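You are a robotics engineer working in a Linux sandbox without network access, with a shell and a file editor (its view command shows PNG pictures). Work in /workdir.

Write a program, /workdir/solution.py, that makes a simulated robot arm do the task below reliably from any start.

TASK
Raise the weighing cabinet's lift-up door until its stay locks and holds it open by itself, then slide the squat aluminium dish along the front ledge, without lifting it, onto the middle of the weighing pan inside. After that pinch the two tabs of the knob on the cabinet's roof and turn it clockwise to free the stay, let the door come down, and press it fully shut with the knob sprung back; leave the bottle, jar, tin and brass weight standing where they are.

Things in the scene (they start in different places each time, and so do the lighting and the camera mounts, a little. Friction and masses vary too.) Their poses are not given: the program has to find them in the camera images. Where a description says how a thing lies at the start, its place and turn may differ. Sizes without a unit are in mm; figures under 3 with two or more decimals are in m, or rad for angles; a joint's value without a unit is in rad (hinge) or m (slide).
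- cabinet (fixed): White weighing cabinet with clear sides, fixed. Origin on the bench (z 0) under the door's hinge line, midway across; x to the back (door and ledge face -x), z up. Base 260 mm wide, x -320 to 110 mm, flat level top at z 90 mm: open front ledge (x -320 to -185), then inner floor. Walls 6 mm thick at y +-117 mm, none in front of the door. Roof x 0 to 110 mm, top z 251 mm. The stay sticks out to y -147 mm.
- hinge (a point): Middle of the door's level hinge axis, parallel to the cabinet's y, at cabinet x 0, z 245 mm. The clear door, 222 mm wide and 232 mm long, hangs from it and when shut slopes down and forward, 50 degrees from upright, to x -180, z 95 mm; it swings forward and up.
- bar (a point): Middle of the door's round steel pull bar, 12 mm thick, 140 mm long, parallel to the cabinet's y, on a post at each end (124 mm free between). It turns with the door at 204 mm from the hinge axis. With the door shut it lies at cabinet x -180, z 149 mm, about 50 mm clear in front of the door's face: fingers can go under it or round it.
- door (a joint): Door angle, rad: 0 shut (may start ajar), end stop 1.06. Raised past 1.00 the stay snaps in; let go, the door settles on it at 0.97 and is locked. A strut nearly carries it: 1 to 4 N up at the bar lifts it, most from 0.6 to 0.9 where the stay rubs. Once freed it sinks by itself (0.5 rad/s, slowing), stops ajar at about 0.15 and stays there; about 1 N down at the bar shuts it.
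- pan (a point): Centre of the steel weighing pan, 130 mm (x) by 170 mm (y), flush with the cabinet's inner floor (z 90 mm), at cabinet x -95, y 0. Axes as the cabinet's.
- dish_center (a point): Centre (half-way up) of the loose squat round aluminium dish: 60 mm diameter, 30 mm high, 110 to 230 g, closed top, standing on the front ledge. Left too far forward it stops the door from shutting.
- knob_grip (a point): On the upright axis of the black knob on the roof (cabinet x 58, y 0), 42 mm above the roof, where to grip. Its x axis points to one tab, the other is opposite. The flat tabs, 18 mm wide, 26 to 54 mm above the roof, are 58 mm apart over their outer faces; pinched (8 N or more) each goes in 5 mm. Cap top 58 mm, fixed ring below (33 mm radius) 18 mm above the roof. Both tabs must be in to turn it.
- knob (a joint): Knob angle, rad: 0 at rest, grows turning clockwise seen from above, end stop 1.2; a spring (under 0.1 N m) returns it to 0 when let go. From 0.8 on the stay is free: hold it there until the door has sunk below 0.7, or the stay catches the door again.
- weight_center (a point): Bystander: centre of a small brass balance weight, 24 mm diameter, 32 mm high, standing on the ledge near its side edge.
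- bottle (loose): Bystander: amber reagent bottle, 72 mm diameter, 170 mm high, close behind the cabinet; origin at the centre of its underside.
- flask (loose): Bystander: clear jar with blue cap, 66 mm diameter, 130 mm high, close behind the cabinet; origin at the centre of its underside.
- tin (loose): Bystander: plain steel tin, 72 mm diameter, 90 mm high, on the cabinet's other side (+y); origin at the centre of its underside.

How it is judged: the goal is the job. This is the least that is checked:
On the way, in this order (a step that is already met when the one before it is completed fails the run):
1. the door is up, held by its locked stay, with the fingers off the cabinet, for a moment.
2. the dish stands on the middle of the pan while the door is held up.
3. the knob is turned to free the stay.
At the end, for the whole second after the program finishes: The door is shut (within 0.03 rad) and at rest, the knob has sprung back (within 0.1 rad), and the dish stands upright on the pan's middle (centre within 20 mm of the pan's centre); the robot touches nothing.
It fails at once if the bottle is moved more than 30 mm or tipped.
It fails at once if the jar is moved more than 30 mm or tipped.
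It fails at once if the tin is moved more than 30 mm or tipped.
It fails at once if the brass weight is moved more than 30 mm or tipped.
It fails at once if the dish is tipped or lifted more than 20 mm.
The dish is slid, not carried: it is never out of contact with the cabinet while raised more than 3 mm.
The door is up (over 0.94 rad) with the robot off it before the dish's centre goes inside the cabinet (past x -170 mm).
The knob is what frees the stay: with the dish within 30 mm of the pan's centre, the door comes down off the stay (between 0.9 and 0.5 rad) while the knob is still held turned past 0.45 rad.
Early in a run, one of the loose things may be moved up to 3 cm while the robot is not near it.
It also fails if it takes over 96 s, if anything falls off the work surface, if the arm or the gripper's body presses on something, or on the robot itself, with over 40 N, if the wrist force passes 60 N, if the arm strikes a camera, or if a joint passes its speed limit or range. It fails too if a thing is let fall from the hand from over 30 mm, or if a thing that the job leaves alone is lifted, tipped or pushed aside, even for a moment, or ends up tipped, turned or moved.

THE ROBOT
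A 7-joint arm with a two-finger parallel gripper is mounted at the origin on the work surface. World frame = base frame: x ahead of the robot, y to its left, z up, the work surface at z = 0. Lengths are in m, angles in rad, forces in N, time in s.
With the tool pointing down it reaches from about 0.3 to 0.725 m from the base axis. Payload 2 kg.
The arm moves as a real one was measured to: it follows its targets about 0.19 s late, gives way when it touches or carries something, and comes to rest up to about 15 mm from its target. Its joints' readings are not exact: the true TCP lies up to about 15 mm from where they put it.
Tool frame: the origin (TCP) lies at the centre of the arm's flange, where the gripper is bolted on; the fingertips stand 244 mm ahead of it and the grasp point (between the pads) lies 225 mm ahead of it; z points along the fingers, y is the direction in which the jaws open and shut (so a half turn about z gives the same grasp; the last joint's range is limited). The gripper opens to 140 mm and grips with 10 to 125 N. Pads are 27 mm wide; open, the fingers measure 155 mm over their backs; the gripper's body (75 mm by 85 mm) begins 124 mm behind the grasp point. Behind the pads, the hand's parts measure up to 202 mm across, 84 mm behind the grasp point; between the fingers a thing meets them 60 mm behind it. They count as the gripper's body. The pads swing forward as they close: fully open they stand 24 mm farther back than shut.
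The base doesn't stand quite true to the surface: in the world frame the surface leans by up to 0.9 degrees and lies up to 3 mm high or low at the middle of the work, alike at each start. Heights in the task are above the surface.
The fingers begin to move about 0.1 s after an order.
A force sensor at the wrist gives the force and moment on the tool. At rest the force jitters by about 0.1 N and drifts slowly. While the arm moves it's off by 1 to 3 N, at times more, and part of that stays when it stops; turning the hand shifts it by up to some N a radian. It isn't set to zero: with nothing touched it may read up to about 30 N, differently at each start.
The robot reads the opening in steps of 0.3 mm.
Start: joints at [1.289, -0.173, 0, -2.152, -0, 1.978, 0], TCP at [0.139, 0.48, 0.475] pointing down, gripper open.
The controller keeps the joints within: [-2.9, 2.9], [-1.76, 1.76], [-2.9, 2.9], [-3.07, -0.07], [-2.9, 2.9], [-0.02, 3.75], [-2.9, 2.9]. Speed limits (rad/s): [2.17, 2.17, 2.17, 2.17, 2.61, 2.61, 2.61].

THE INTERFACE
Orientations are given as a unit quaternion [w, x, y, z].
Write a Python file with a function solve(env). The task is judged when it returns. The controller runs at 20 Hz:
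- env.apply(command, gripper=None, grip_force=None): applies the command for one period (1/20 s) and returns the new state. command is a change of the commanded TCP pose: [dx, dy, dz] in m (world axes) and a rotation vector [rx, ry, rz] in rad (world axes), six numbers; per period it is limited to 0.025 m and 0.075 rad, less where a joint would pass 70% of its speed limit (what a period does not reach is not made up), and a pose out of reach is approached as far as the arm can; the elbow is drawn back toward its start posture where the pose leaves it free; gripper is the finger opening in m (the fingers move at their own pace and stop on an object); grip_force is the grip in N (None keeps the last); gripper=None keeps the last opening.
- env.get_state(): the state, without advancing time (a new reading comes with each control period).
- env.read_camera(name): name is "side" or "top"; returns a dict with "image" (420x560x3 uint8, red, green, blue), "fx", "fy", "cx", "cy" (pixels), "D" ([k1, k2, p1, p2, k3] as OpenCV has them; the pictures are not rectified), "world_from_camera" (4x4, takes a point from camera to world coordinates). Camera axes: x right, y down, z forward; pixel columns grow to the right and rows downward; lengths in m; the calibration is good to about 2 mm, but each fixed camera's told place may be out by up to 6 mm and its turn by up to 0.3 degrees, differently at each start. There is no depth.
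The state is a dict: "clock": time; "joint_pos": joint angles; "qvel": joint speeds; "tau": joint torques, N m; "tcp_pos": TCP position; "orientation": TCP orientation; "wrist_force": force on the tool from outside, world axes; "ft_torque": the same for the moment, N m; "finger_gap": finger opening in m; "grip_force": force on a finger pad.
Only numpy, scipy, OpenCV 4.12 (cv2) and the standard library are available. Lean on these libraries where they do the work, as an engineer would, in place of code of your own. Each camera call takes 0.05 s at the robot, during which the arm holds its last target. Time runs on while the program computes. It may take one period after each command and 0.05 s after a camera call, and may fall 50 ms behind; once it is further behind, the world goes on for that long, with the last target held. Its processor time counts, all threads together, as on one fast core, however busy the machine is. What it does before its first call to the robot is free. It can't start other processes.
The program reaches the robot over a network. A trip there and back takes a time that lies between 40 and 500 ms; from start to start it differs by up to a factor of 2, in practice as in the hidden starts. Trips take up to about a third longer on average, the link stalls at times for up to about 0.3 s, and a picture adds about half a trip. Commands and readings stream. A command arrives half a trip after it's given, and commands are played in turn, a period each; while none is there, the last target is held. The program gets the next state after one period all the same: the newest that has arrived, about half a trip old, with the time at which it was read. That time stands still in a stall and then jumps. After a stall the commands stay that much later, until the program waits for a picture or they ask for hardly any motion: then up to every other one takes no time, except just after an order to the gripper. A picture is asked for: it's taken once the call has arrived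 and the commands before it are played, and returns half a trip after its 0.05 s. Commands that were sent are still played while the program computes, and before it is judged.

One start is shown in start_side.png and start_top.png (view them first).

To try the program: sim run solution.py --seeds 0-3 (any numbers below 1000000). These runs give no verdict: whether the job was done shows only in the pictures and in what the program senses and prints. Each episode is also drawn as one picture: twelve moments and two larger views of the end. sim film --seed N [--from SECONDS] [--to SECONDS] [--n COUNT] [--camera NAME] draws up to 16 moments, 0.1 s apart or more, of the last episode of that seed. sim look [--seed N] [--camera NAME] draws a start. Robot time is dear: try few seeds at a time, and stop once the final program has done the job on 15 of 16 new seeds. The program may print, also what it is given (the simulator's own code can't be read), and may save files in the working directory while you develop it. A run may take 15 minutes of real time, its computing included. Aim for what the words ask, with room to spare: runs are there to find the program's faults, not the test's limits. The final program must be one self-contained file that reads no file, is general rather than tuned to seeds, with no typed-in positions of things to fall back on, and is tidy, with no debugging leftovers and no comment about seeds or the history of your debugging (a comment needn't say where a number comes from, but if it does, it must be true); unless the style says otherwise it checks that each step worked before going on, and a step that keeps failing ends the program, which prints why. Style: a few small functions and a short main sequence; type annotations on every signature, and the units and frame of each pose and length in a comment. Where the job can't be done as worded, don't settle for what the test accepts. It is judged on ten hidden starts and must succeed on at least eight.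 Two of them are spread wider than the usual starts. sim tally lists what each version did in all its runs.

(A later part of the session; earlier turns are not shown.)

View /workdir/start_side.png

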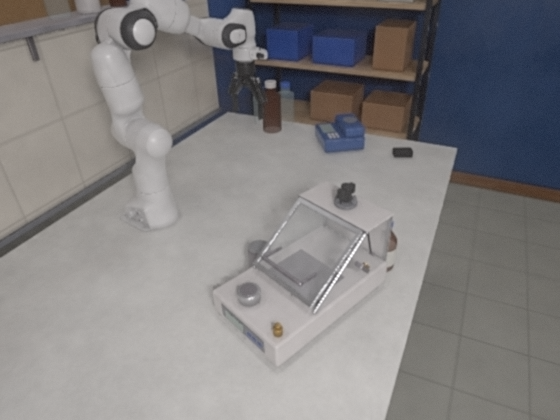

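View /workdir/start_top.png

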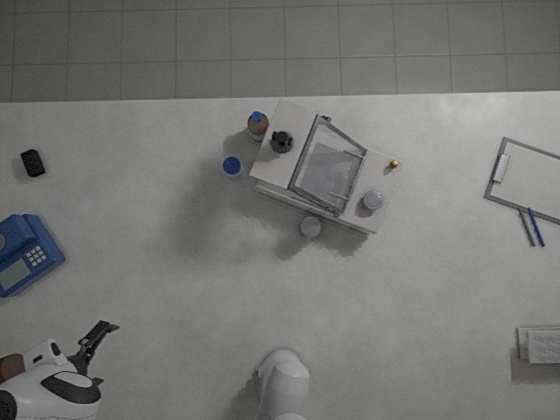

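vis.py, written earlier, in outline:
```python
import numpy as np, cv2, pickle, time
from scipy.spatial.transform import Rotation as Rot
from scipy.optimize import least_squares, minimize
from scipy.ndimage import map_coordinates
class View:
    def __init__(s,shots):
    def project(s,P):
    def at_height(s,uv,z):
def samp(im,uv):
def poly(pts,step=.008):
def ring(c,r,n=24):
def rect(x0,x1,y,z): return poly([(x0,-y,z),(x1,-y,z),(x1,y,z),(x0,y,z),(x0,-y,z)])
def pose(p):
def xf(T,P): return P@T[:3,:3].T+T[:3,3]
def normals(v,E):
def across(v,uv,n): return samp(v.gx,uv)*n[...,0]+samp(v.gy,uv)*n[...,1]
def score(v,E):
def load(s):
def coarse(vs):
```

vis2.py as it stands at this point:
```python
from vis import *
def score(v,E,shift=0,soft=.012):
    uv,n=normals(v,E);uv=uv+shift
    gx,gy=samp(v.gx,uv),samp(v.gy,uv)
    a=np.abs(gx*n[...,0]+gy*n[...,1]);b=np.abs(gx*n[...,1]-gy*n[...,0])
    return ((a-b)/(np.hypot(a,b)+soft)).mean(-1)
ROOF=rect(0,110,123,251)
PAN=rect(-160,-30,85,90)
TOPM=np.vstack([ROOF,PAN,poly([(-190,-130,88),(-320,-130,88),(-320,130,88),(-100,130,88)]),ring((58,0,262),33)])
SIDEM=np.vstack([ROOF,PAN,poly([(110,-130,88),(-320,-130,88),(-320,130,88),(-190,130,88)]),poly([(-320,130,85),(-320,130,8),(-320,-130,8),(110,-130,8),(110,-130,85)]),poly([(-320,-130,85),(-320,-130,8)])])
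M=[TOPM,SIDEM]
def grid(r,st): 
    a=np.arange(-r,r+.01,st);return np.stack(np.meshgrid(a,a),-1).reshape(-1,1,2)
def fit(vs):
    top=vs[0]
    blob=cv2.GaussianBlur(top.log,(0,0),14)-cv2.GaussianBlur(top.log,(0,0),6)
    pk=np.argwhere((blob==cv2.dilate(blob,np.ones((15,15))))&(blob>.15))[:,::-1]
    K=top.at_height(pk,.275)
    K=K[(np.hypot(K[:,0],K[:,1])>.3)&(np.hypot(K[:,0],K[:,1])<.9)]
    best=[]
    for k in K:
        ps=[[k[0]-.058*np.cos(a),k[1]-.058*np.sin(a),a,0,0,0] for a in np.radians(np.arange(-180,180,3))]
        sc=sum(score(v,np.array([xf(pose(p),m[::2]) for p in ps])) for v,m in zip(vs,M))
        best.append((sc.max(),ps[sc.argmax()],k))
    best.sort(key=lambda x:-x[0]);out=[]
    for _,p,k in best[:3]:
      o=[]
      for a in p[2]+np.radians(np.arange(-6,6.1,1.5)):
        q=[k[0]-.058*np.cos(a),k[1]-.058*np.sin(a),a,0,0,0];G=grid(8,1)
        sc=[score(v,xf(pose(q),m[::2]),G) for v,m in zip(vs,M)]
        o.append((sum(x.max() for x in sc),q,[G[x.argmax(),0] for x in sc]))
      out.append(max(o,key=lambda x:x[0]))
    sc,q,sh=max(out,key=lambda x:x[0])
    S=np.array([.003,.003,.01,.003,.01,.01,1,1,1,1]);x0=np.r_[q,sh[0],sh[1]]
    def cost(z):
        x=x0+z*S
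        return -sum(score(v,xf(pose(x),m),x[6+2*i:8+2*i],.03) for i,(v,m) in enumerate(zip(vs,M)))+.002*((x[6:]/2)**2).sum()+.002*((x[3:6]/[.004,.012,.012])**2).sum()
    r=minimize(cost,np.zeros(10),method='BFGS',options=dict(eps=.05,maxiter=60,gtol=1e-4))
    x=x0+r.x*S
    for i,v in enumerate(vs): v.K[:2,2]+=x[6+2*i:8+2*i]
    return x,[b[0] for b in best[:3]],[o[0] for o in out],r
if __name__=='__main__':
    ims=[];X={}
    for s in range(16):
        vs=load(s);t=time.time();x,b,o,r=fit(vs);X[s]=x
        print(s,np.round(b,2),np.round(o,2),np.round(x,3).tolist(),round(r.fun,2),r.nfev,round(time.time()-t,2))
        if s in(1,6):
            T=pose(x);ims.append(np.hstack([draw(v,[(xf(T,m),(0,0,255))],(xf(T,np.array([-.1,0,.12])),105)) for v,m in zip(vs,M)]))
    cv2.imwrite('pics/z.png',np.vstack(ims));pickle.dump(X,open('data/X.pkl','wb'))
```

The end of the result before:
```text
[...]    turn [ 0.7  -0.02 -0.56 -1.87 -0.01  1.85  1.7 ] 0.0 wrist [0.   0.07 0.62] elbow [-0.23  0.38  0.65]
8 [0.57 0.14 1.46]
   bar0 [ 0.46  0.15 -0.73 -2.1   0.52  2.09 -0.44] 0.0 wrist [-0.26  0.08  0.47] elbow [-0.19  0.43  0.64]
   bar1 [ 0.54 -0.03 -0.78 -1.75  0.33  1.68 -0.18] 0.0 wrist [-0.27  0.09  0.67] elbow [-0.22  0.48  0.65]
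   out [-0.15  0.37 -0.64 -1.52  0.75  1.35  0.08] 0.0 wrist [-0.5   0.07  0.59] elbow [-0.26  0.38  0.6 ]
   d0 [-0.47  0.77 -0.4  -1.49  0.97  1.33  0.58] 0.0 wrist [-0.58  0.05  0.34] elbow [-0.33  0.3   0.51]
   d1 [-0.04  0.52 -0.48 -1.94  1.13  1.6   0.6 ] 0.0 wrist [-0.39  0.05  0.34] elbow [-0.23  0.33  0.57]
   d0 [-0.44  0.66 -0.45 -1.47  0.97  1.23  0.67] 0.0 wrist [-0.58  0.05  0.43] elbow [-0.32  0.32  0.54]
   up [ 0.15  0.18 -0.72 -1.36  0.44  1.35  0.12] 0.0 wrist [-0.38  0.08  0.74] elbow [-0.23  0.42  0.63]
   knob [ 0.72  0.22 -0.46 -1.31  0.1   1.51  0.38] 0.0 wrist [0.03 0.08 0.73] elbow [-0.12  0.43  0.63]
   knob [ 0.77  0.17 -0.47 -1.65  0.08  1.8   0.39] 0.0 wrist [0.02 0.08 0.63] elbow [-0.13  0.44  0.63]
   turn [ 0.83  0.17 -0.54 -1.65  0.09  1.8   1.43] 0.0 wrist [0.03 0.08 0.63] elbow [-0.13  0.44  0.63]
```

```bash
cd /workdir; cat > exp1.py <<'E'
import sys; sys.path.insert(0,'/workdir')
E
python3 - <<'E'
a=open('vis.py').read().split("if __name__")[0]; b=open('vis2.py').read().split("if __name__")[0].replace('from vis import *','')
open('exp1.py','w').write(a+b+'''
from scipy.spatial.transform import Slerp
def tool(yaw,tilt,spin): return Rot.from_euler('z',yaw)*Rot.from_euler('y',-tilt)*Rot.from_euler('x',np.pi)*Rot.from_euler('z',spin)
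def solve(env):
    shots={n:[env.read_camera(n) for _ in range(2)] for n in('top','side')}
    vs=[View(shots['top']),View(shots['side'])];x=fit(vs)[0];T=pose(x);print(x.round(3),env.get_state()['clock'])
    s=env.get_state();R=Rot.from_quat(s['orientation'],scalar_first=True);p=s['tcp_pos'].copy();log=[];pics=[]
    def step(pn,Rn,g=None):
        nonlocal p,R
        s=env.apply(np.r_[pn-p,(Rn*R.inv()).as_rotvec()],g,20);p,R=pn,Rn;log.append((p,R.as_quat(),s));return s
    def move(pt,Rn,dur,g=None):
        g0=p+R.apply([0,0,.225]);g1=xf(T,np.array(pt));sl=Slerp([0,1],Rot.concatenate([R,Rn]))
        for u in np.linspace(0,1,int(dur*20)+1)[1:]:
            w=u*u*(3-2*u);step(g0+w*(g1-g0)-sl(w).apply([0,0,.225]),sl(w),g)
    def hold(n,g=None):
        for _ in range(n): step(p,R,g)
    def snap(name):
        pics.append((name,{n:[env.read_camera(n)] for n in('top','side')},env.get_state()))
        s=env.get_state();Rm=Rot.from_quat(s['orientation'],scalar_first=True)
        print(name,round(s['clock'],1),'err',((s['tcp_pos']+Rm.apply([0,0,.225])-p-R.apply([0,0,.225]))*1000).round(1),np.degrees((Rm*R.inv()).as_rotvec()).round(2),'F',s['wrist_force'].round(1),'q',s['joint_pos'].round(2))
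    r=np.radians
    Rb=tool(x[2],r(15),r(90))
    move([-.15,.25,.42],Rb,2.5,.05);move([-.2,0,.25],Rb,1.5);hold(15);snap('bar')
    hold(20,0.0);snap('barshut')
    Rd=tool(x[2]-r(30),r(58),r(180))
    move([-.3,.03,.22],Rd,2.5,.045);hold(15);snap('dish')
    move([-.31,.03,.165],Rd,1);hold(15);snap('dish2')
    move([-.25,.03,.21],Rd,2);hold(15);snap('dish3')
    Rk=tool(x[2],0,r(90))
    move([-.15,.1,.38],Rk,2.5,.09);move([.058,0,.345],Rk,1.5);hold(15);snap('knob')
    hold(25,.03);snap('knob2')
    Rd=tool(x[2]-r(30),r(58),r(180))
    move([-.15,.1,.38],Rk,1.5,.0);move([-.25,.25,.12],Rd,3);move([-.25,.25,.04],Rd,1.5);hold(15);snap('table')
    f0=env.get_state()['wrist_force']
    for i in range(120):
        s=step(p-[0,0,.0005],R)
        if s['wrist_force'][2]-f0[2]>15:break
    hold(10);snap('touch')
    for i in range(40): step(p+[0,0,.0005],R)
    pickle.dump((shots,x,log,pics),open('data/e1_%d.pkl'%round(x[2]*100),'wb'))
''')
E
sim run exp1.py --seeds 3,5 || sim run exp1.py --seeds 3; ls data pics
```

```text
seed 3: ran (40.13 s, 0.59 s of it while the program computed)
  peaks (forces smoothed over 0.04 s; joint_speed as a share of its limit): {'wrist_N': 17.58, 'joint_speed': 0.46}
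  printed:
    [ 6.460e-01 -1.010e-01  1.335e+00 -0.000e+00  1.000e-02 -2.000e-03
      2.800e-01 -1.147e+00  4.023e+00  7.930e-01] 1.2083
    bar 6.3 err [ 1.7  2.7 -4.5] [ 0.55 -0.39  0.8 ] F [ 6.6 -0.6  0.3] q [-0.35  0.48 -0.31 -1.34  0.39  1.67 -0.48]
    barshut 7.7 err [-0.6  4.4 -3.7] [0.95 0.06 0.96] F [ 6.4 -1.2  0. ] q [-0.46  0.47 -0.16 -1.33  0.33  1.67 -0.44]
    dish 11.3 err [4.1 1.1 1.5] [ 0.54 -1.16  0.93] F [ 5.6 -0.7 -0.5] q [-1.13  0.59  0.14 -1.52  0.91  1.66  1.  ]
    dish2 13.3 err [0.7 5.3 5.4] [ 0.73 -0.21  0.22] F [ 5.6 -0.7 -0.2] q [-1.22  0.66  0.25 -1.54  0.85  1.75  0.98]
    dish3 16.4 err [-0.5  1.5 -2.7] [-0.05 -0.16  1.81] F [ 5.9 -1.  -0.3] q [-1.24  0.51  0.34 -1.69  0.85  1.8   1.  ]
    knob 21.5 err [ 2.5 -3.7 -2.6] [-0.79 -0.85  0.3 ] F [ 6.7 -1.1  0.4] q [-0.26  0.35  0.25 -1.26 -0.1   1.61  0.21]
    knob2 23.1 err [ 3.5 -4.  -3.4] [-0.92 -0.79 -0.52] F [ 6.8 -1.   0.5] q [-0.19  0.35  0.15 -1.25 -0.07  1.61  0.2 ]
    table 30.2 err [1.2 5.5 5.8] [ 0.63 -0.16  0.11] F [ 6.  -0.6  0.3] q [-1.28  0.43  0.06 -2.23  0.89  1.87  0.46]
    touch 36.8 err [ 1.9  5.3 32.7] [ 1.9  -1.3  -0.66] F [ 0.3 -1.  16.1] q [-1.48  0.54  0.25 -2.21  0.84  1.95  0.46]
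seed 5: ran (38.62 s, 0.62 s of it while the program computed)
  peaks (forces smoothed over 0.04 s; joint_speed as a share of its limit): {'wrist_N': 18.46, 'joint_speed': 0.42}
  printed:
    [ 6.770e-01 -2.900e-02  1.129e+00 -1.000e-03  1.000e-03 -3.000e-03
     -8.100e-01 -2.115e+00  2.930e+00 -1.167e+00] 1.1583
    bar 6.2 err [-0.9  3.1 -3.2] [0.46 0.22 0.07] F [  4.4 -18.3  -3.3] q [-0.15  0.23 -0.35 -1.7   0.36  1.88 -0.17]
    barshut 7.5 err [ 0.   4.1 -4.1] [0.98 0.08 0.89] F [  4.7 -18.4  -3.4] q [-0.27  0.23 -0.22 -1.7   0.34  1.88 -0.17]
    dish 11.0 err [ 1.   1.7 -3.1] [ 0.03 -0.17  1.81] F [  2.2 -19.7  -4.9] q [-0.87  0.16 -0.07 -2.15  1.14  1.92  0.91]
    dish2 13.1 err [-2.3  6.4  1.8] [0.82 0.48 0.74] F [  2.  -19.8  -5.3] q [-0.98  0.24  0.03 -2.17  1.16  1.97  0.84]
    dish3 16.1 err [ 0.7  1.8 -2.1] [ 0.18 -0.38  1.84] F [  1.9 -19.7  -5.1] q [-0.97  0.12  0.12 -2.23  1.2   2.02  0.9 ]
    knob 21.2 err [ 2.  -4.3 -1.6] [-0.72 -0.76  0.32] F [  5.2 -17.7  -3. ] q [-0.07  0.55  0.17 -0.94 -0.1   1.5   0.51]
    knob2 22.7 err [ 2.4 -3.7 -2.1] [-0.68 -0.72 -0.52] F [  5.  -17.4  -3.2] q [-0.03  0.55  0.1  -0.94 -0.07  1.5   0.51]
    table 29.7 err [-0.6  7.2  4.6] [ 1.12 -0.11  0.58] F [  1.6 -20.2  -5.3] q [-0.92  0.11 -0.17 -2.77  1.29  2.04  0.3 ]
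    touch 35.3 err [-1.9  7.3 24.1] [ 1.24 -1.42  0.34] F [ -6.  -19.7  11.4] q [-1.19  0.24  0.08 -2.74  1.32  2.08  0.2 ]
seed 3 drawn, picture: /workdir/pics/film_20_3.png
seed 5 drawn, picture: /workdir/pics/film_20_5.png
2 run
data:
X.pkl
e1_113.pkl
e1_133.pkl
s0.pkl
s1.pkl
s10.pkl
s11.pkl
s12.pkl
s13.pkl
s14.pkl
s15.pkl
s2.pkl
s3.pkl
s4.pkl
s5.pkl
s6.pkl
s7.pkl
s8.pkl
s9.pkl

pics:
all_side.png
all_top.png
film_20_3.png
film_20_5.png
k.png
look_1.png
z.png
```

```bash
cd /workdir; cat > show1.py <<'E'
from vis2 import *
np.set_printoptions(suppress=True,linewidth=170)
shots,x,log,pics=pickle.load(open('data/e1_133.pkl','rb'))
ims=[]
for name,sh,s in pics:
    if name not in('bar','barshut','dish','dish3','knob','knob2'):continue
    vs=[View(sh['top']),View(sh['side'])]
    for i,v in enumerate(vs): v.K[:2,2]+=x[6+2*i:8+2*i]
    H=np.eye(4);H[:3,:3]=Rot.from_quat(s['orientation'],scalar_first=True).as_matrix();H[:3,3]=s['tcp_pos'];g=s['finger_gap']*500
    E=np.vstack([poly([(-13.5,k*g,180),(-13.5,k*g,244),(13.5,k*g,244),(13.5,k*g,180)],.004) for k in(-1,1)])
    ims.append(np.hstack([draw(v,[(xf(H,E),(0,0,255))],(xf(H,np.array([0,0,.18])),58)) for v in vs]))
cv2.imwrite('pics/z.png',np.vstack([np.hstack(ims[i:i+2]) for i in(0,2,4)]))
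for p,q,s in log[-150::4]+log[105:125]+log[205:280:3]:
    Rm=Rot.from_quat(s['orientation'],scalar_first=True)
    print(round(s['clock'],2),((p+Rot.from_quat(q).apply([0,0,.225]))*1000).round(1),((s['tcp_pos']+Rm.apply([0,0,.225]))*1000).round(1),s['wrist_force'].round(1))
E
python3 show1.py
```

View /workdir/pics/z.png

View /workdir/pics/film_20_3.png

```text
30.98 [ 344.8 -285.9   29.3] [ 347.9 -281.    38.2] [ 5.7 -0.4  0.6]
31.18 [ 344.8 -285.9   27.3] [ 347.9 -280.9   36.2] [ 5.7 -0.6  0.1]
31.38 [ 344.8 -285.9   25.3] [ 347.8 -280.6   34.3] [ 6.1 -0.5 -0.3]
31.57 [ 344.8 -285.9   23.3] [ 347.7 -280.4   32.4] [ 5.9 -0.6 -0. ]
31.77 [ 344.8 -285.9   21.3] [ 347.5 -280.1   30.4] [ 5.9 -1.2 -0. ]
31.98 [ 344.8 -285.9   19.3] [ 347.4 -280.1   28.4] [ 6.  -0.6 -0.3]
32.17 [ 344.8 -285.9   17.3] [ 347.4 -280.1   26.5] [ 5.7 -0.6 -0.2]
32.38 [ 344.8 -285.9   15.3] [ 347.4 -280.1   24.4] [ 5.  -1.  -0.2]
32.58 [ 344.8 -285.9   13.3] [ 347.3 -280.1   22.4] [ 5.8 -1.2 -0.3]
32.77 [ 344.8 -285.9   11.3] [ 347.3 -280.1   20.4] [ 5.7 -0.5  0.3]
32.98 [ 344.8 -285.9    9.3] [ 347.3 -280.2   18.4] [ 5.7 -1.  -0.1]
33.17 [ 344.8 -285.9    7.3] [ 347.2 -280.2   16.4] [ 5.6 -0.4 -0. ]
33.38 [ 344.8 -285.9    5.3] [ 347.2 -280.2   14.4] [ 5.6 -0.8 -0.1]
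33.58 [ 344.8 -285.9    3.3] [ 347.2 -280.2   13.9] [ 5.4 -0.9  1.1]
33.77 [ 344.8 -285.9    1.3] [ 347.2 -280.3   13.8] [ 4.8 -0.8  2.3]
33.98 [ 344.8 -285.9   -0.7] [ 347.1 -280.3   13.6] [ 4.5 -0.6  3.4]
34.17 [ 344.8 -285.9   -2.7] [ 347.1 -280.3   13.5] [ 4.  -0.8  4.6]
34.38 [ 344.8 -285.9   -4.7] [ 347.1 -280.4   13.4] [ 3.5 -0.7  5.8]
34.58 [ 344.8 -285.9   -6.7] [ 347.  -280.4   13.3] [ 3.5 -0.7  6.8]
34.77 [ 344.8 -285.9   -8.7] [ 347.  -280.4   13.2] [ 2.9 -0.7  7.8]
34.98 [ 344.8 -285.9  -10.7] [ 347.  -280.5   13.1] [ 2.7 -0.6  9.5]
35.17 [ 344.8 -285.9  -12.7] [ 346.9 -280.5   13. ] [ 2.2 -0.7 10.4]
35.37 [ 344.8 -285.9  -14.7] [ 346.9 -280.5   12.9] [ 2.2 -0.9 12. ]
35.58 [ 344.8 -285.9  -16.7] [ 346.9 -280.6   12.8] [ 1.2 -0.7 13.2]
35.77 [ 344.8 -285.9  -18.7] [ 346.8 -280.6   12.7] [ 1.  -0.9 14.4]
35.98 [ 344.8 -285.9  -20.2] [ 346.8 -280.6   12.6] [ 0.7 -0.7 16. ]
36.17 [ 344.8 -285.9  -20.2] [ 346.7 -280.7   12.5] [ 0.4 -0.7 16.4]
36.38 [ 344.8 -285.9  -20.2] [ 346.7 -280.7   12.5] [ 0.2 -1.  16.2]
36.9 [ 344.8 -285.9  -18.7] [ 346.7 -280.7   12.5] [ 0.  -1.1 15.9]
37.1 [ 344.8 -285.9  -16.7] [ 346.7 -280.6   12.6] [ 0.9 -1.  14.6]
37.3 [ 344.8 -285.9  -14.7] [ 346.7 -280.6   12.7] [ 1.5 -1.  13.1]
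37.5 [ 344.8 -285.9  -12.7] [ 346.8 -280.5   12.8] [ 2.1 -1.2 11.6]
37.7 [ 344.8 -285.9  -10.7] [ 346.8 -280.5   12.8] [ 2.6 -1.4 10.2]
37.9 [ 344.8 -285.9   -8.7] [ 346.8 -280.5   12.9] [ 2.7 -1.3  9.1]
38.1 [ 344.8 -285.9   -6.7] [ 346.8 -280.5   13. ] [ 2.6 -1.4  7.9]
38.3 [ 344.8 -285.9   -4.7] [ 346.8 -280.5   13. ] [ 3.  -1.5  7.7]
38.5 [ 344.8 -285.9   -2.7] [ 346.8 -280.5   13. ] [ 3.1 -1.4  7. ]
38.7 [ 344.8 -285.9   -0.7] [ 346.9 -280.4   13.1] [ 3.2 -1.4  6.5]
6.84 [ 599.1 -297.8  247.7] [ 600.4 -294.4  243. ] [ 6.5 -0.7  0.2]
6.89 [ 599.1 -297.8  247.7] [ 600.3 -294.4  243. ] [ 6.7 -0.9  0.2]
6.94 [ 599.1 -297.8  247.7] [ 600.1 -294.4  243.1] [ 6.3 -0.7  0.3]
6.99 [ 599.1 -297.8  247.7] [ 599.9 -294.3  243.2] [ 6.8 -1.   0.2]
7.04 [ 599.1 -297.8  247.7] [ 599.8 -294.3  243.3] [ 6.5 -1.3  0.4]
7.09 [ 599.1 -297.8  247.7] [ 599.6 -294.2  243.4] [ 6.8 -1.1  0.5]
7.14 [ 599.1 -297.8  247.7] [ 599.5 -294.1  243.5] [ 6.5 -0.9 -0. ]
7.19 [ 599.1 -297.8  247.7] [ 599.4 -294.   243.5] [ 6.4 -1.1  0.3]
7.24 [ 599.1 -297.8  247.7] [ 599.2 -293.9  243.6] [ 6.9 -1.   0.1]
7.29 [ 599.1 -297.8  247.7] [ 599.1 -293.7  243.6] [ 6.3 -1.3  0.2]
7.75 [ 599.  -297.9  247.7] [ 598.5 -293.4  244.1] [ 6.6 -1.1  0.2]
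7.8 [ 598.9 -298.2  247.6] [ 598.5 -293.3  244.1] [ 6.5 -1.4  0.1]
7.85 [ 598.6 -298.8  247.4] [ 598.5 -293.3  244.1] [ 6.6 -1.2  0.2]
7.9 [ 598.1 -299.5  247.2] [ 598.6 -293.2  244.1] [ 6.3 -1.1  0.4]
7.95 [ 597.6 -300.3  246.9] [ 598.6 -293.1  244.1] [ 6.4 -0.9  0.4]
8.0 [ 597.  -301.4  246.5] [ 598.7 -293.1  244.1] [ 6.4 -0.8  0.2]
8.05 [ 596.3 -302.6  246.1] [ 598.7 -293.2  244.3] [ 6.9 -1.   0.4]
8.1 [ 595.5 -304.   245.6] [ 598.6 -293.9  244.5] [ 6.9 -0.7  0.2]
8.15 [ 594.6 -305.5  245.1] [ 598.3 -295.1  244.9] [ 6.6 -0.7  0.3]
8.2 [ 593.6 -307.2  244.5] [ 597.7 -297.   245.1] [ 5.9 -1.4 -0.1]
12.57 [ 544.4 -396.9  161.7] [ 545.  -391.   165.1] [ 5.7 -0.3 -0.6]
12.72 [ 544.4 -396.9  161.7] [ 545.2 -391.1  165.7] [ 5.7 -0.3 -0.3]
12.88 [ 544.4 -396.9  161.7] [ 545.3 -391.2  166.4] [ 5.4 -0.4 -0.3]
13.03 [ 544.4 -396.9  161.7] [ 545.2 -391.4  166.9] [ 5.8 -0.5 -0.4]
13.5 [ 544.6 -396.   162.4] [ 545.1 -391.7  167. ] [ 5.6 -0.5 -0.7]
13.65 [ 545.2 -393.4  164.4] [ 545.3 -391.5  167.1] [ 5.9 -0.3 -0.7]
13.8 [ 546.2 -389.5  167.5] [ 546.3 -390.9  168.1] [ 4.9 -0.9  0.2]
13.95 [ 547.4 -384.4  171.5] [ 548.4 -389.5  169.7] [ 5.3 -0.5 -0.1]
14.1 [ 548.8 -378.6  176.1] [ 551.  -386.7  171. ] [ 4.9 -0.3 -0.4]
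14.25 [ 550.3 -372.3  181. ] [ 553.2 -382.3  173. ] [ 5.4 -0.6 -0.9]
14.4 [ 551.9 -365.8  186.2] [ 554.7 -376.8  177. ] [ 5.7 -1.1 -0.4]
14.55 [ 553.4 -359.4  191.2] [ 555.7 -370.5  181.9] [ 5.3 -0.6 -0.4]
14.7 [ 554.9 -353.4  195.9] [ 556.5 -363.9  186.7] [ 5.1 -0.3 -0.1]
14.84 [ 556.1 -348.1  200.1] [ 556.9 -357.8  190.8] [ 5.1 -1.7 -0.3]
15.0 [ 557.2 -343.7  203.5] [ 557.2 -351.4  194.8] [ 5.4 -0.6 -0.7]
15.15 [ 557.9 -340.7  206. ] [ 557.6 -346.2  198.5] [ 6.3 -0.3  0.7]
15.3 [ 558.3 -339.1  207.2] [ 558.1 -342.1  201.7] [ 5.5 -1.1 -0.1]
15.45 [ 558.3 -339.   207.2] [ 558.1 -339.3  203.8] [ 5.4 -0.8 -0.1]
15.6 [ 558.3 -339.   207.2] [ 557.9 -338.   204.7] [ 5.8 -0.4 -0.7]
15.75 [ 558.3 -339.   207.2] [ 557.7 -337.7  204.6] [ 6.2 -0.8 -0.2]
15.89 [ 558.3 -339.   207.2] [ 557.7 -337.6  204.5] [ 6.2 -1.  -0.2]
16.05 [ 558.3 -339.   207.2] [ 557.7 -337.5  204.4] [ 6.2 -0.9 -0.3]
16.52 [ 558.1 -338.5  208. ] [ 557.8 -337.5  204.5] [ 6.1 -0.9 -0.2]
16.68 [ 557.1 -335.9  212. ] [ 557.8 -337.5  204.6] [ 5.9 -1.1 -0.2]
16.82 [ 555.2 -331.4  219. ] [ 558.5 -336.9  206.2] [ 5.7 -1.  -1.5]
```

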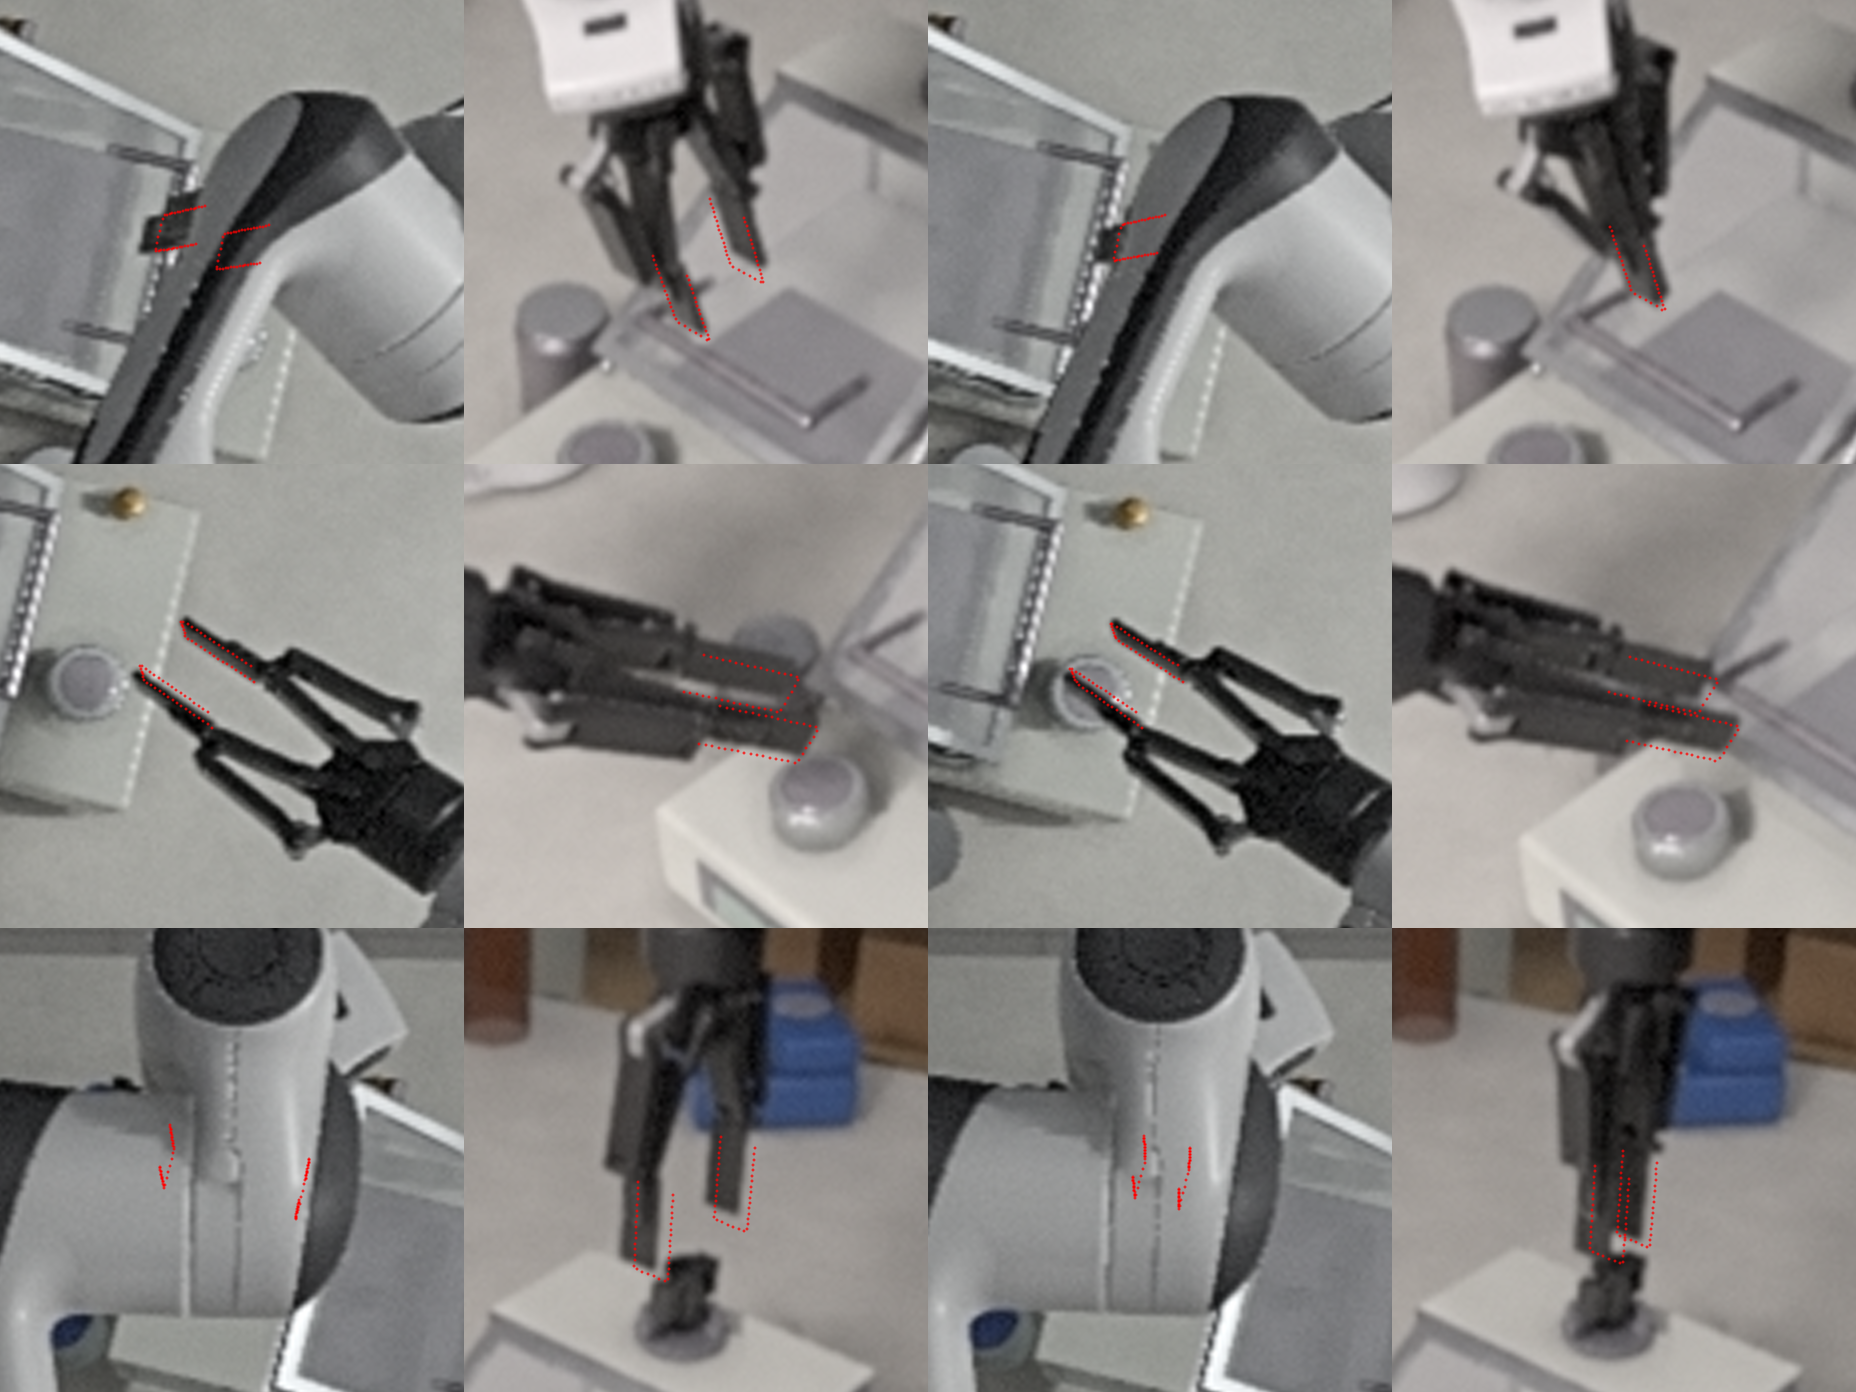

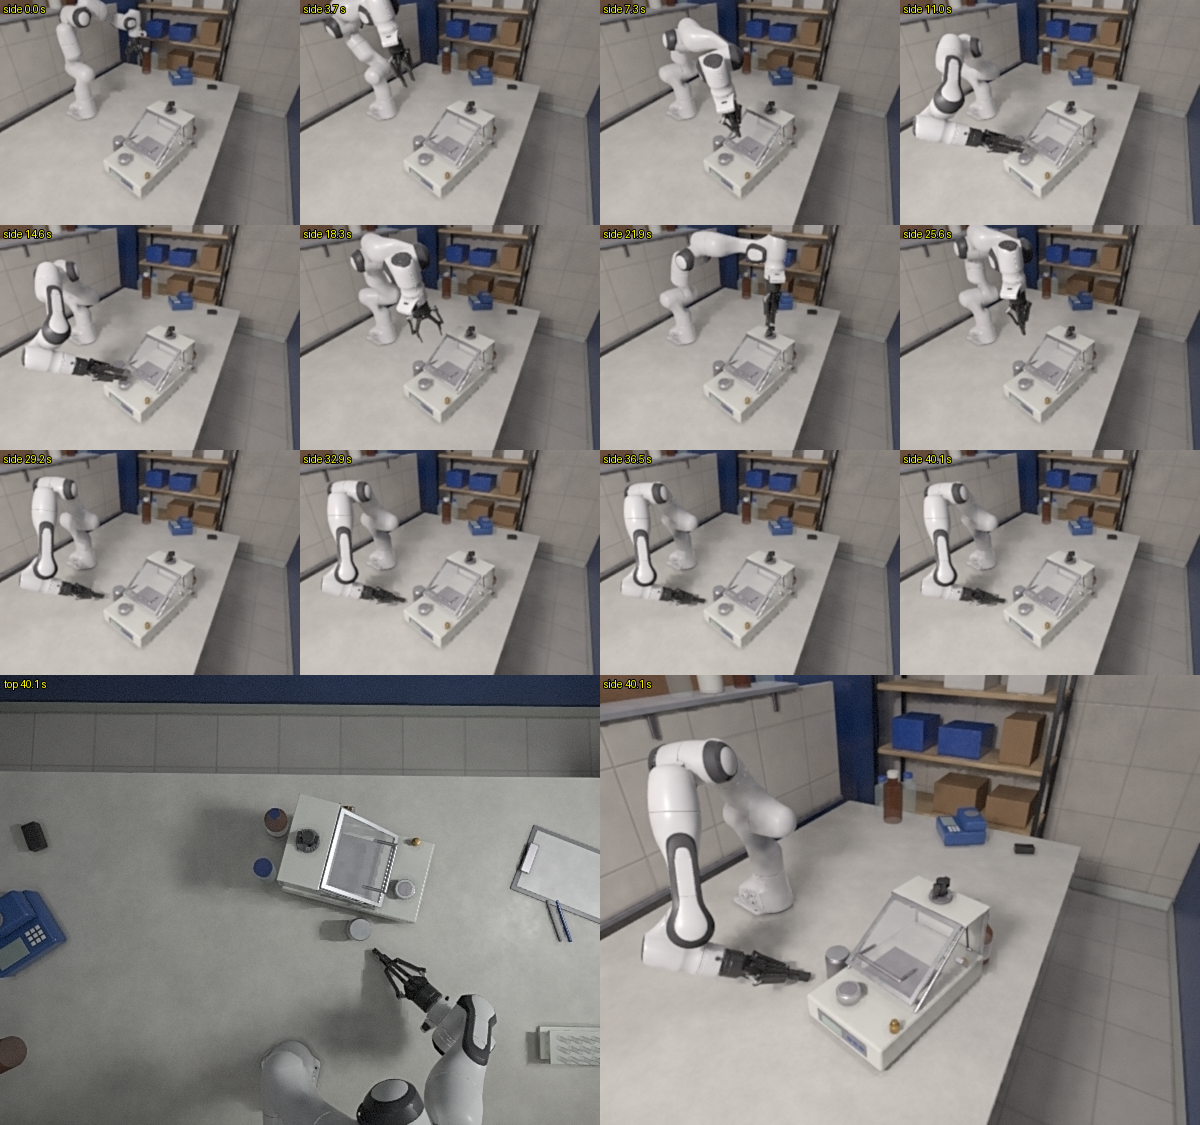

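```bash
cd /workdir; cat > t3.py <<'E'
from vis2 import *
np.set_printoptions(suppress=True,linewidth=190)
X=pickle.load(open('data/X.pkl','rb'))
def door_T(a):
    t=np.radians(50)+a;T=np.eye(4);T[:3,0]=-np.sin(t),0,-np.cos(t);T[:3,1]=0,1,0;T[:3,2]=-np.cos(t),0,np.sin(t);T[2,3]=.245;return T
DOOR=np.vstack([poly([(100,-111,3),(232,-111,3),(232,111,3),(100,111,3)]),poly([(100,-99,3),(220,-99,3),(220,99,3),(100,99,3)])])
BAR=np.vstack([poly([(200+d,-70,42+e),(200+d,70,42+e)]) for d,e in((6,0),(-6,0))])
ims=[];dish=[]
for s in range(16):
    vs=load(s);x=X[s];T=pose(x)
    for i,v in enumerate(vs): v.K[:2,2]+=x[6+2*i:8+2*i]
    A=np.arange(-.05,1.1,.01)
    r=[]
    for m in(DOOR,BAR):
        E=np.array([xf(T@door_T(a),m) for a in A]);sc=[score(v,E,0,.03) for v in vs];r+= [(round(A[c.argmax()],2),round(c.max(),2)) for c in sc+[sum(sc)]]
    print(s,np.array(r).ravel());a=r[2][0]
    if s in(1,6,3,12): ims.append(np.hstack([draw(v,[(xf(T@door_T(a),DOOR),(0,0,255)),(xf(T@door_T(a),BAR),(0,255,0))],(xf(T,np.array([-.17,0,.13])),58),4) for v in vs]))
cv2.imwrite('pics/z.png',np.vstack([np.hstack(ims[:2]),np.hstack(ims[2:])]))
E
python3 t3.py
```

View /workdir/pics/z.png

```text
0 [0.14 0.49 0.09 0.46 0.06 0.85 0.14 0.65 0.14 0.4  0.14 1.05]
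1 [0.16 0.69 0.15 0.62 0.16 1.29 0.13 0.68 0.11 0.39 0.14 0.98]
2 [ 0.12  0.54  0.06  0.4   0.12  0.9   0.07  0.71 -0.01  0.41  0.07  1.09]
3 [0.2  0.54 0.16 0.42 0.19 0.88 0.15 0.62 0.08 0.3  0.15 0.85]
4 [0.1  0.62 0.14 0.4  0.09 0.97 0.01 0.68 0.12 0.39 0.01 0.92]
5 [0.13 0.54 0.12 0.65 0.13 1.17 0.03 0.73 0.02 0.37 0.02 1.09]
6 [0.15 0.43 0.03 0.37 0.15 0.75 0.13 0.55 0.14 0.31 0.13 0.85]
7 [ 0.05  0.44  0.03  0.32  0.04  0.75  0.03  0.53 -0.05  0.34 -0.05  0.82]
8 [ 0.07  0.66 -0.01  0.28  0.06  0.9   0.05  0.73  1.03  0.42 -0.04  0.92]
9 [0.16 0.52 0.12 0.43 0.15 0.89 0.06 0.58 0.13 0.7  0.12 1.11]
10 [0.05 0.47 0.04 0.36 0.04 0.83 0.   0.71 0.16 0.33 0.   0.95]
11 [ 0.08  0.71  0.13  0.31  0.08  0.98  0.11  0.74 -0.05  0.14  0.1   0.78]
12 [ 0.08  0.4   0.05  0.65  0.04  1.    0.03  0.52 -0.02  0.33  0.03  0.83]
13 [0.12 0.65 0.04 0.36 0.14 0.98 0.16 0.69 0.07 0.27 0.06 0.84]
14 [0.07 0.53 0.04 0.62 0.06 1.1  0.04 0.78 0.03 0.65 0.03 1.43]
15 [0.07 0.45 0.13 0.42 0.13 0.81 0.04 0.62 0.11 0.29 0.05 0.86]
```

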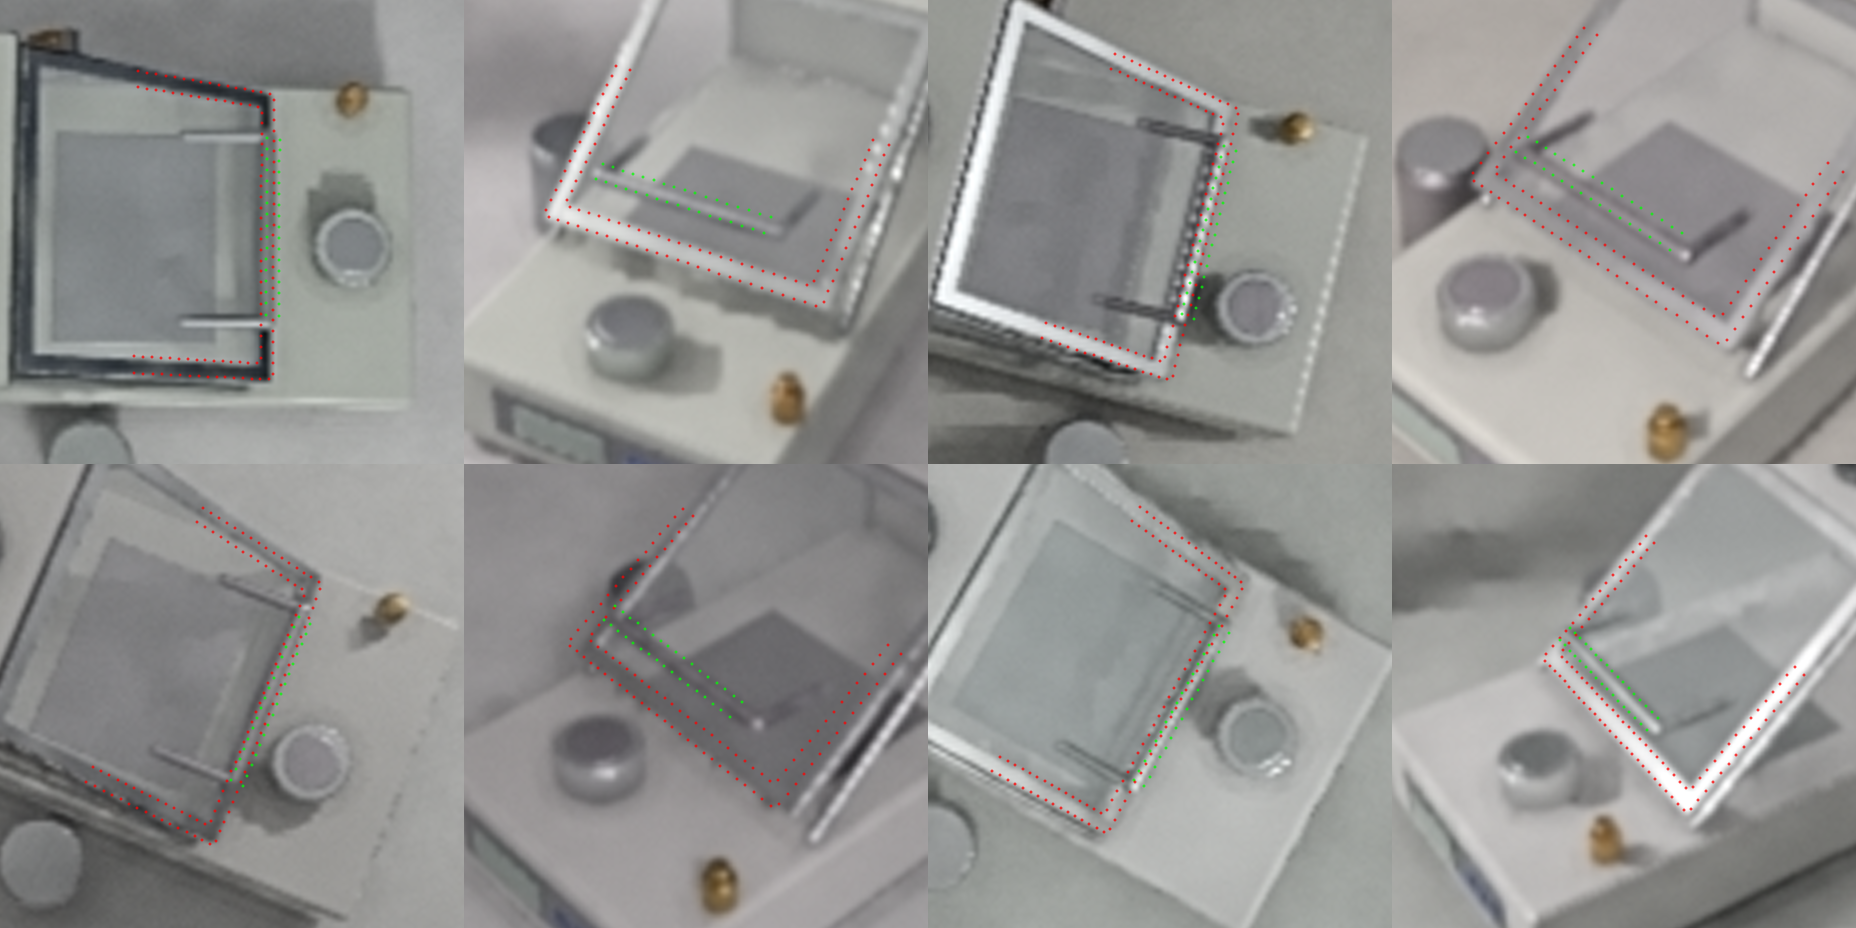

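```bash
cd /workdir; cat > t4.py <<'E'
from vis2 import *
import vis2
np.set_printoptions(suppress=True,linewidth=190)
X=pickle.load(open('data/X.pkl','rb'))
V=[load(s) for s in range(16)]
def body(w,xb,xf_,hw,zt,xr,rz,rr,zb):
    R=np.vstack([poly([(xr,-w,251),(xb,-w,251),(xb,w,251),(xr,w,251),(xr,-w,251)]),PAN])
    return [np.vstack([R,poly([(-190,-hw,zt),(xf_,-hw,zt),(xf_,hw,zt),(-100,hw,zt)]),ring((58,0,rz),rr)]),
      np.vstack([R,poly([(110,-hw,zt),(xf_,-hw,zt),(xf_,hw,zt),(-190,hw,zt)]),poly([(xf_,hw,85),(xf_,hw,zb),(xf_,-hw,zb),(110,-hw,zb),(110,-hw,85)]),poly([(xf_,-hw,85),(xf_,-hw,8)])])]
def refine(vs,x0,M):
    S=np.array([.003,.003,.01,.003,.01,.01,1,1,1,1])
    def cost(z):
        x=x0+z*S
        return -sum(score(v,xf(pose(x),m),x[6+2*i:8+2*i],.03) for i,(v,m) in enumerate(zip(vs,M)))+.002*((x[6:]/2)**2).sum()+.002*((x[3:6]/[.004,.012,.012])**2).sum()
    r=minimize(cost,np.zeros(10),method='L-BFGS-B',jac='3-point',options=dict(maxiter=40,eps=.2,finite_diff_rel_step=None));return x0+r.x*S,r
b=np.array([123,110,-320,130,88,0,262,33,8.])
for it in range(3):
    f=0
    for s in range(16): X[s],r=refine(V[s],X[s],body(*b));f+=r.fun
    for k in range(len(b)):
        ds=np.arange(-5,5.1,1);sc=[]
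        for d in ds:
            c=b.copy();c[k]+=d;M=body(*c);sc.append(sum(score(v,xf(pose(X[s]),m),X[s][6+2*i:8+2*i],.03) for s in range(16) for i,(v,m) in enumerate(zip(V[s],M))))
        b[k]+=ds[np.argmax(sc)]
    print(f/16,b,r.nfev)
print(np.array(list(X.values())).round(3));pickle.dump(X,open('data/X2.pkl','wb'))
def door_T(a):
    t=np.radians(50)+a;T=np.eye(4);T[:3,0]=-np.sin(t),0,-np.cos(t);T[:3,1]=0,1,0;T[:3,2]=-np.cos(t),0,np.sin(t);T[2,3]=.245;return T
for s in range(16):
    for i,v in enumerate(V[s]): v.K[:2,2]+=X[s][6+2*i:8+2*i]
def rods(E,r,v):
    n=np.cross(E[...,1,:]-E[...,0,:],E[...,0,:]-v.T[:3,3]);n=(r*n/np.linalg.norm(n,axis=-1,keepdims=True))[...,None,:]
    return np.concatenate([E+n,E-n],-3)
def dscore(s,A,wo,wi,lo,li,h,br,pr,py,p0):
    F=np.vstack([poly([(100,-wo,h),(lo,-wo,h),(lo,wo,h),(100,wo,h)],.012),poly([(100,-wi,h),(li,-wi,h),(li,wi,h),(100,wi,h)],.012)])
    B=poly([(199.6,-70,42.2),(199.6,70,42.2)]);P=np.vstack([poly([(p0,k*py,0),(199.6,k*py,42.2)],.006)[2:] for k in(-1,1)])
    Ts=[pose(X[s])@door_T(a) for a in A];g=lambda m:np.array([xf(T,m) for T in Ts])
    F,B,P=g(F),g(B),g(P)
    return np.array([[score(v,F,0,.03),score(v,rods(B,br/1000,v),0,.03),score(v,rods(P,pr/1000,v),0,.03)] for v in V[s]])
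d=np.array([111,99,232,220,3,6,4,66,149.]);A=np.arange(-.05,.3,.005);W=np.array([1,.4,.4])[:,None]
for it in range(3):
    a=[A[(dscore(s,A,*d)*W).sum((0,1)).argmax()] for s in range(16)]
    for k in range(len(d)):
        ds=np.arange(-4,4.1,1);sc=[]
        for e in ds:
            c=d.copy();c[k]+=e;sc.append(sum((dscore(s,a[s]+np.arange(-.02,.021,.01),*c)*W).sum((0,1)).max() for s in range(16)))
        d[k]+=ds[np.argmax(sc)]
    print(d,max(sc)/16)
for s in range(16):
    S=dscore(s,A,*d);t=(S*W).sum((0,1));k=t.argmax();print(s,A[k].round(3),t[k].round(2),t[abs(A-A[k])>.035].max().round(2),A[S.argmax(-1)].ravel().round(2),S[...,k].ravel().round(2))
E
python3 t4.py
```

```text
-0.9320666548308326 [ 121.  112. -320.  130.   87.   -1.  261.   34.    8.] 1155
-0.9534744514023465 [ 121.  112. -320.  130.   86.   -1.  261.   34.    8.] 1071
-0.9549892929693743 [ 121.  112. -320.  130.   86.   -1.  261.   34.    8.] 1155
[[ 0.666 -0.005  0.961 -0.003  0.012 -0.001  1.394 -1.449  0.144  0.64 ]
 [ 0.555  0.031  1.568 -0.001  0.006 -0.003 -2.218 -0.959  0.519  0.724]
 [ 0.647 -0.066  1.007 -0.     0.019 -0.007  1.528 -0.093  1.766  0.86 ]
 [ 0.654 -0.094  1.324  0.001  0.014 -0.01   2.445  1.189  1.097  1.963]
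 [ 0.649  0.088  1.    -0.004  0.017 -0.01  -0.191  0.647  0.276 -0.28 ]
 [ 0.677 -0.011  1.136 -0.006  0.012  0.002  4.639 -2.243 -0.131 -0.195]
 [ 0.632 -0.01   1.184 -0.003  0.01  -0.009  1.27  -1.226  0.762 -1.373]
 [ 0.618  0.06   1.096 -0.005  0.015 -0.     5.002 -1.648  0.676  0.556]
 [ 0.579  0.152  1.462 -0.    -0.003 -0.006  2.24   0.434 -0.11   1.282]
 [ 0.648  0.13   1.457 -0.     0.017  0.003  0.901 -2.669 -1.549  0.38 ]
 [ 0.67  -0.022  1.042 -0.     0.019 -0.01   1.501  0.769  0.305 -0.138]
 [ 0.654  0.14   0.983 -0.003  0.001  0.005  1.23  -0.169  1.468 -0.796]
 [ 0.522  0.027  1.068 -0.001  0.01  -0.008 -1.009 -0.856 -0.597  0.02 ]
 [ 0.655  0.114  1.121  0.001  0.002 -0.008 -0.818 -1.818 -1.288 -0.223]
 [ 0.55   0.119  1.521 -0.005 -0.     0.001  2.493 -2.463 -0.911  1.642]
 [ 0.648  0.031  0.988 -0.001  0.001 -0.009 -1.01  -1.044  0.819 -0.351]]
[112. 101. 234. 222.   5.   2.   3.  67. 148.] 1.5469211896980513
[113. 102. 234. 222.   8.   0.   4.  70. 152.] 1.6493936887681893
[113. 102. 234. 222.  11.   0.   5.  70. 149.] 1.7150047886523716
0 0.06 1.63 1.32 [0.08 0.06 0.03 0.04 0.25 0.07] [0.46 0.74 0.28 0.47 0.26 0.46]
1 0.105 1.99 1.62 [0.11 0.17 0.01 0.11 0.1  0.09] [0.68 0.44 0.36 0.6  0.59 0.38]
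2 0.025 1.68 1.38 [0.06 0.03 0.04 0.02 0.13 0.03] [0.45 0.81 0.47 0.44 0.22 0.5 ]
3 0.125 1.79 1.47 [0.14 0.1  0.13 0.11 0.03 0.12] [0.54 0.6  0.54 0.44 0.21 0.65]
4 0.045 1.75 1.62 [ 0.04  0.05  0.02  0.1  -0.05  0.07] [0.65 0.78 0.51 0.37 0.19 0.36]
5 0.07 2.06 1.83 [ 0.08 -0.01  0.06  0.07  0.01  0.05] [0.48 0.69 0.5  0.7  0.47 0.55]
6 0.105 1.15 1.06 [ 0.1   0.09  0.12 -0.01 -0.05  0.04] [0.42 0.54 0.4  0.28 0.09 0.11]
7 -0.0 1.56 1.29 [ 0.03 -0.02 -0.04 -0.01  0.08  0.01] [0.47 0.78 0.42 0.35 0.22 0.43]
8 0.01 1.69 1.54 [ 0.01  0.01 -0.03  0.03 -0.    0.02] [0.67 0.78 0.4  0.29 0.32 0.35]
9 0.105 1.8 1.51 [0.1  0.02 0.09 0.11 0.07 0.08] [0.52 0.53 0.54 0.43 0.66 0.41]
10 0.045 1.45 1.25 [ 0.05  0.04  0.02 -0.05  0.22  0.06] [0.45 0.8  0.49 0.31 0.13 0.32]
11 0.035 1.8 1.41 [0.02 0.05 0.01 0.04 0.05 0.03] [0.76 0.81 0.36 0.39 0.17 0.28]
12 -0.01 1.75 1.41 [-0.02 -0.01 -0.04 -0.    0.09 -0.01] [0.45 0.72 0.37 0.58 0.18 0.49]
13 0.09 1.72 1.55 [ 0.07  0.1   0.07  0.09 -0.03  0.09] [0.7  0.77 0.41 0.39 0.03 0.37]
14 0.065 2.19 1.98 [ 0.02  0.08 -0.03  0.05 -0.03  0.06] [0.48 0.79 0.5  0.66 0.7  0.63]
15 0.075 1.5 1.39 [ 0.02  0.08 -0.02  0.09  0.16  0.07] [0.49 0.73 0.41 0.39 0.06 0.33]
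```

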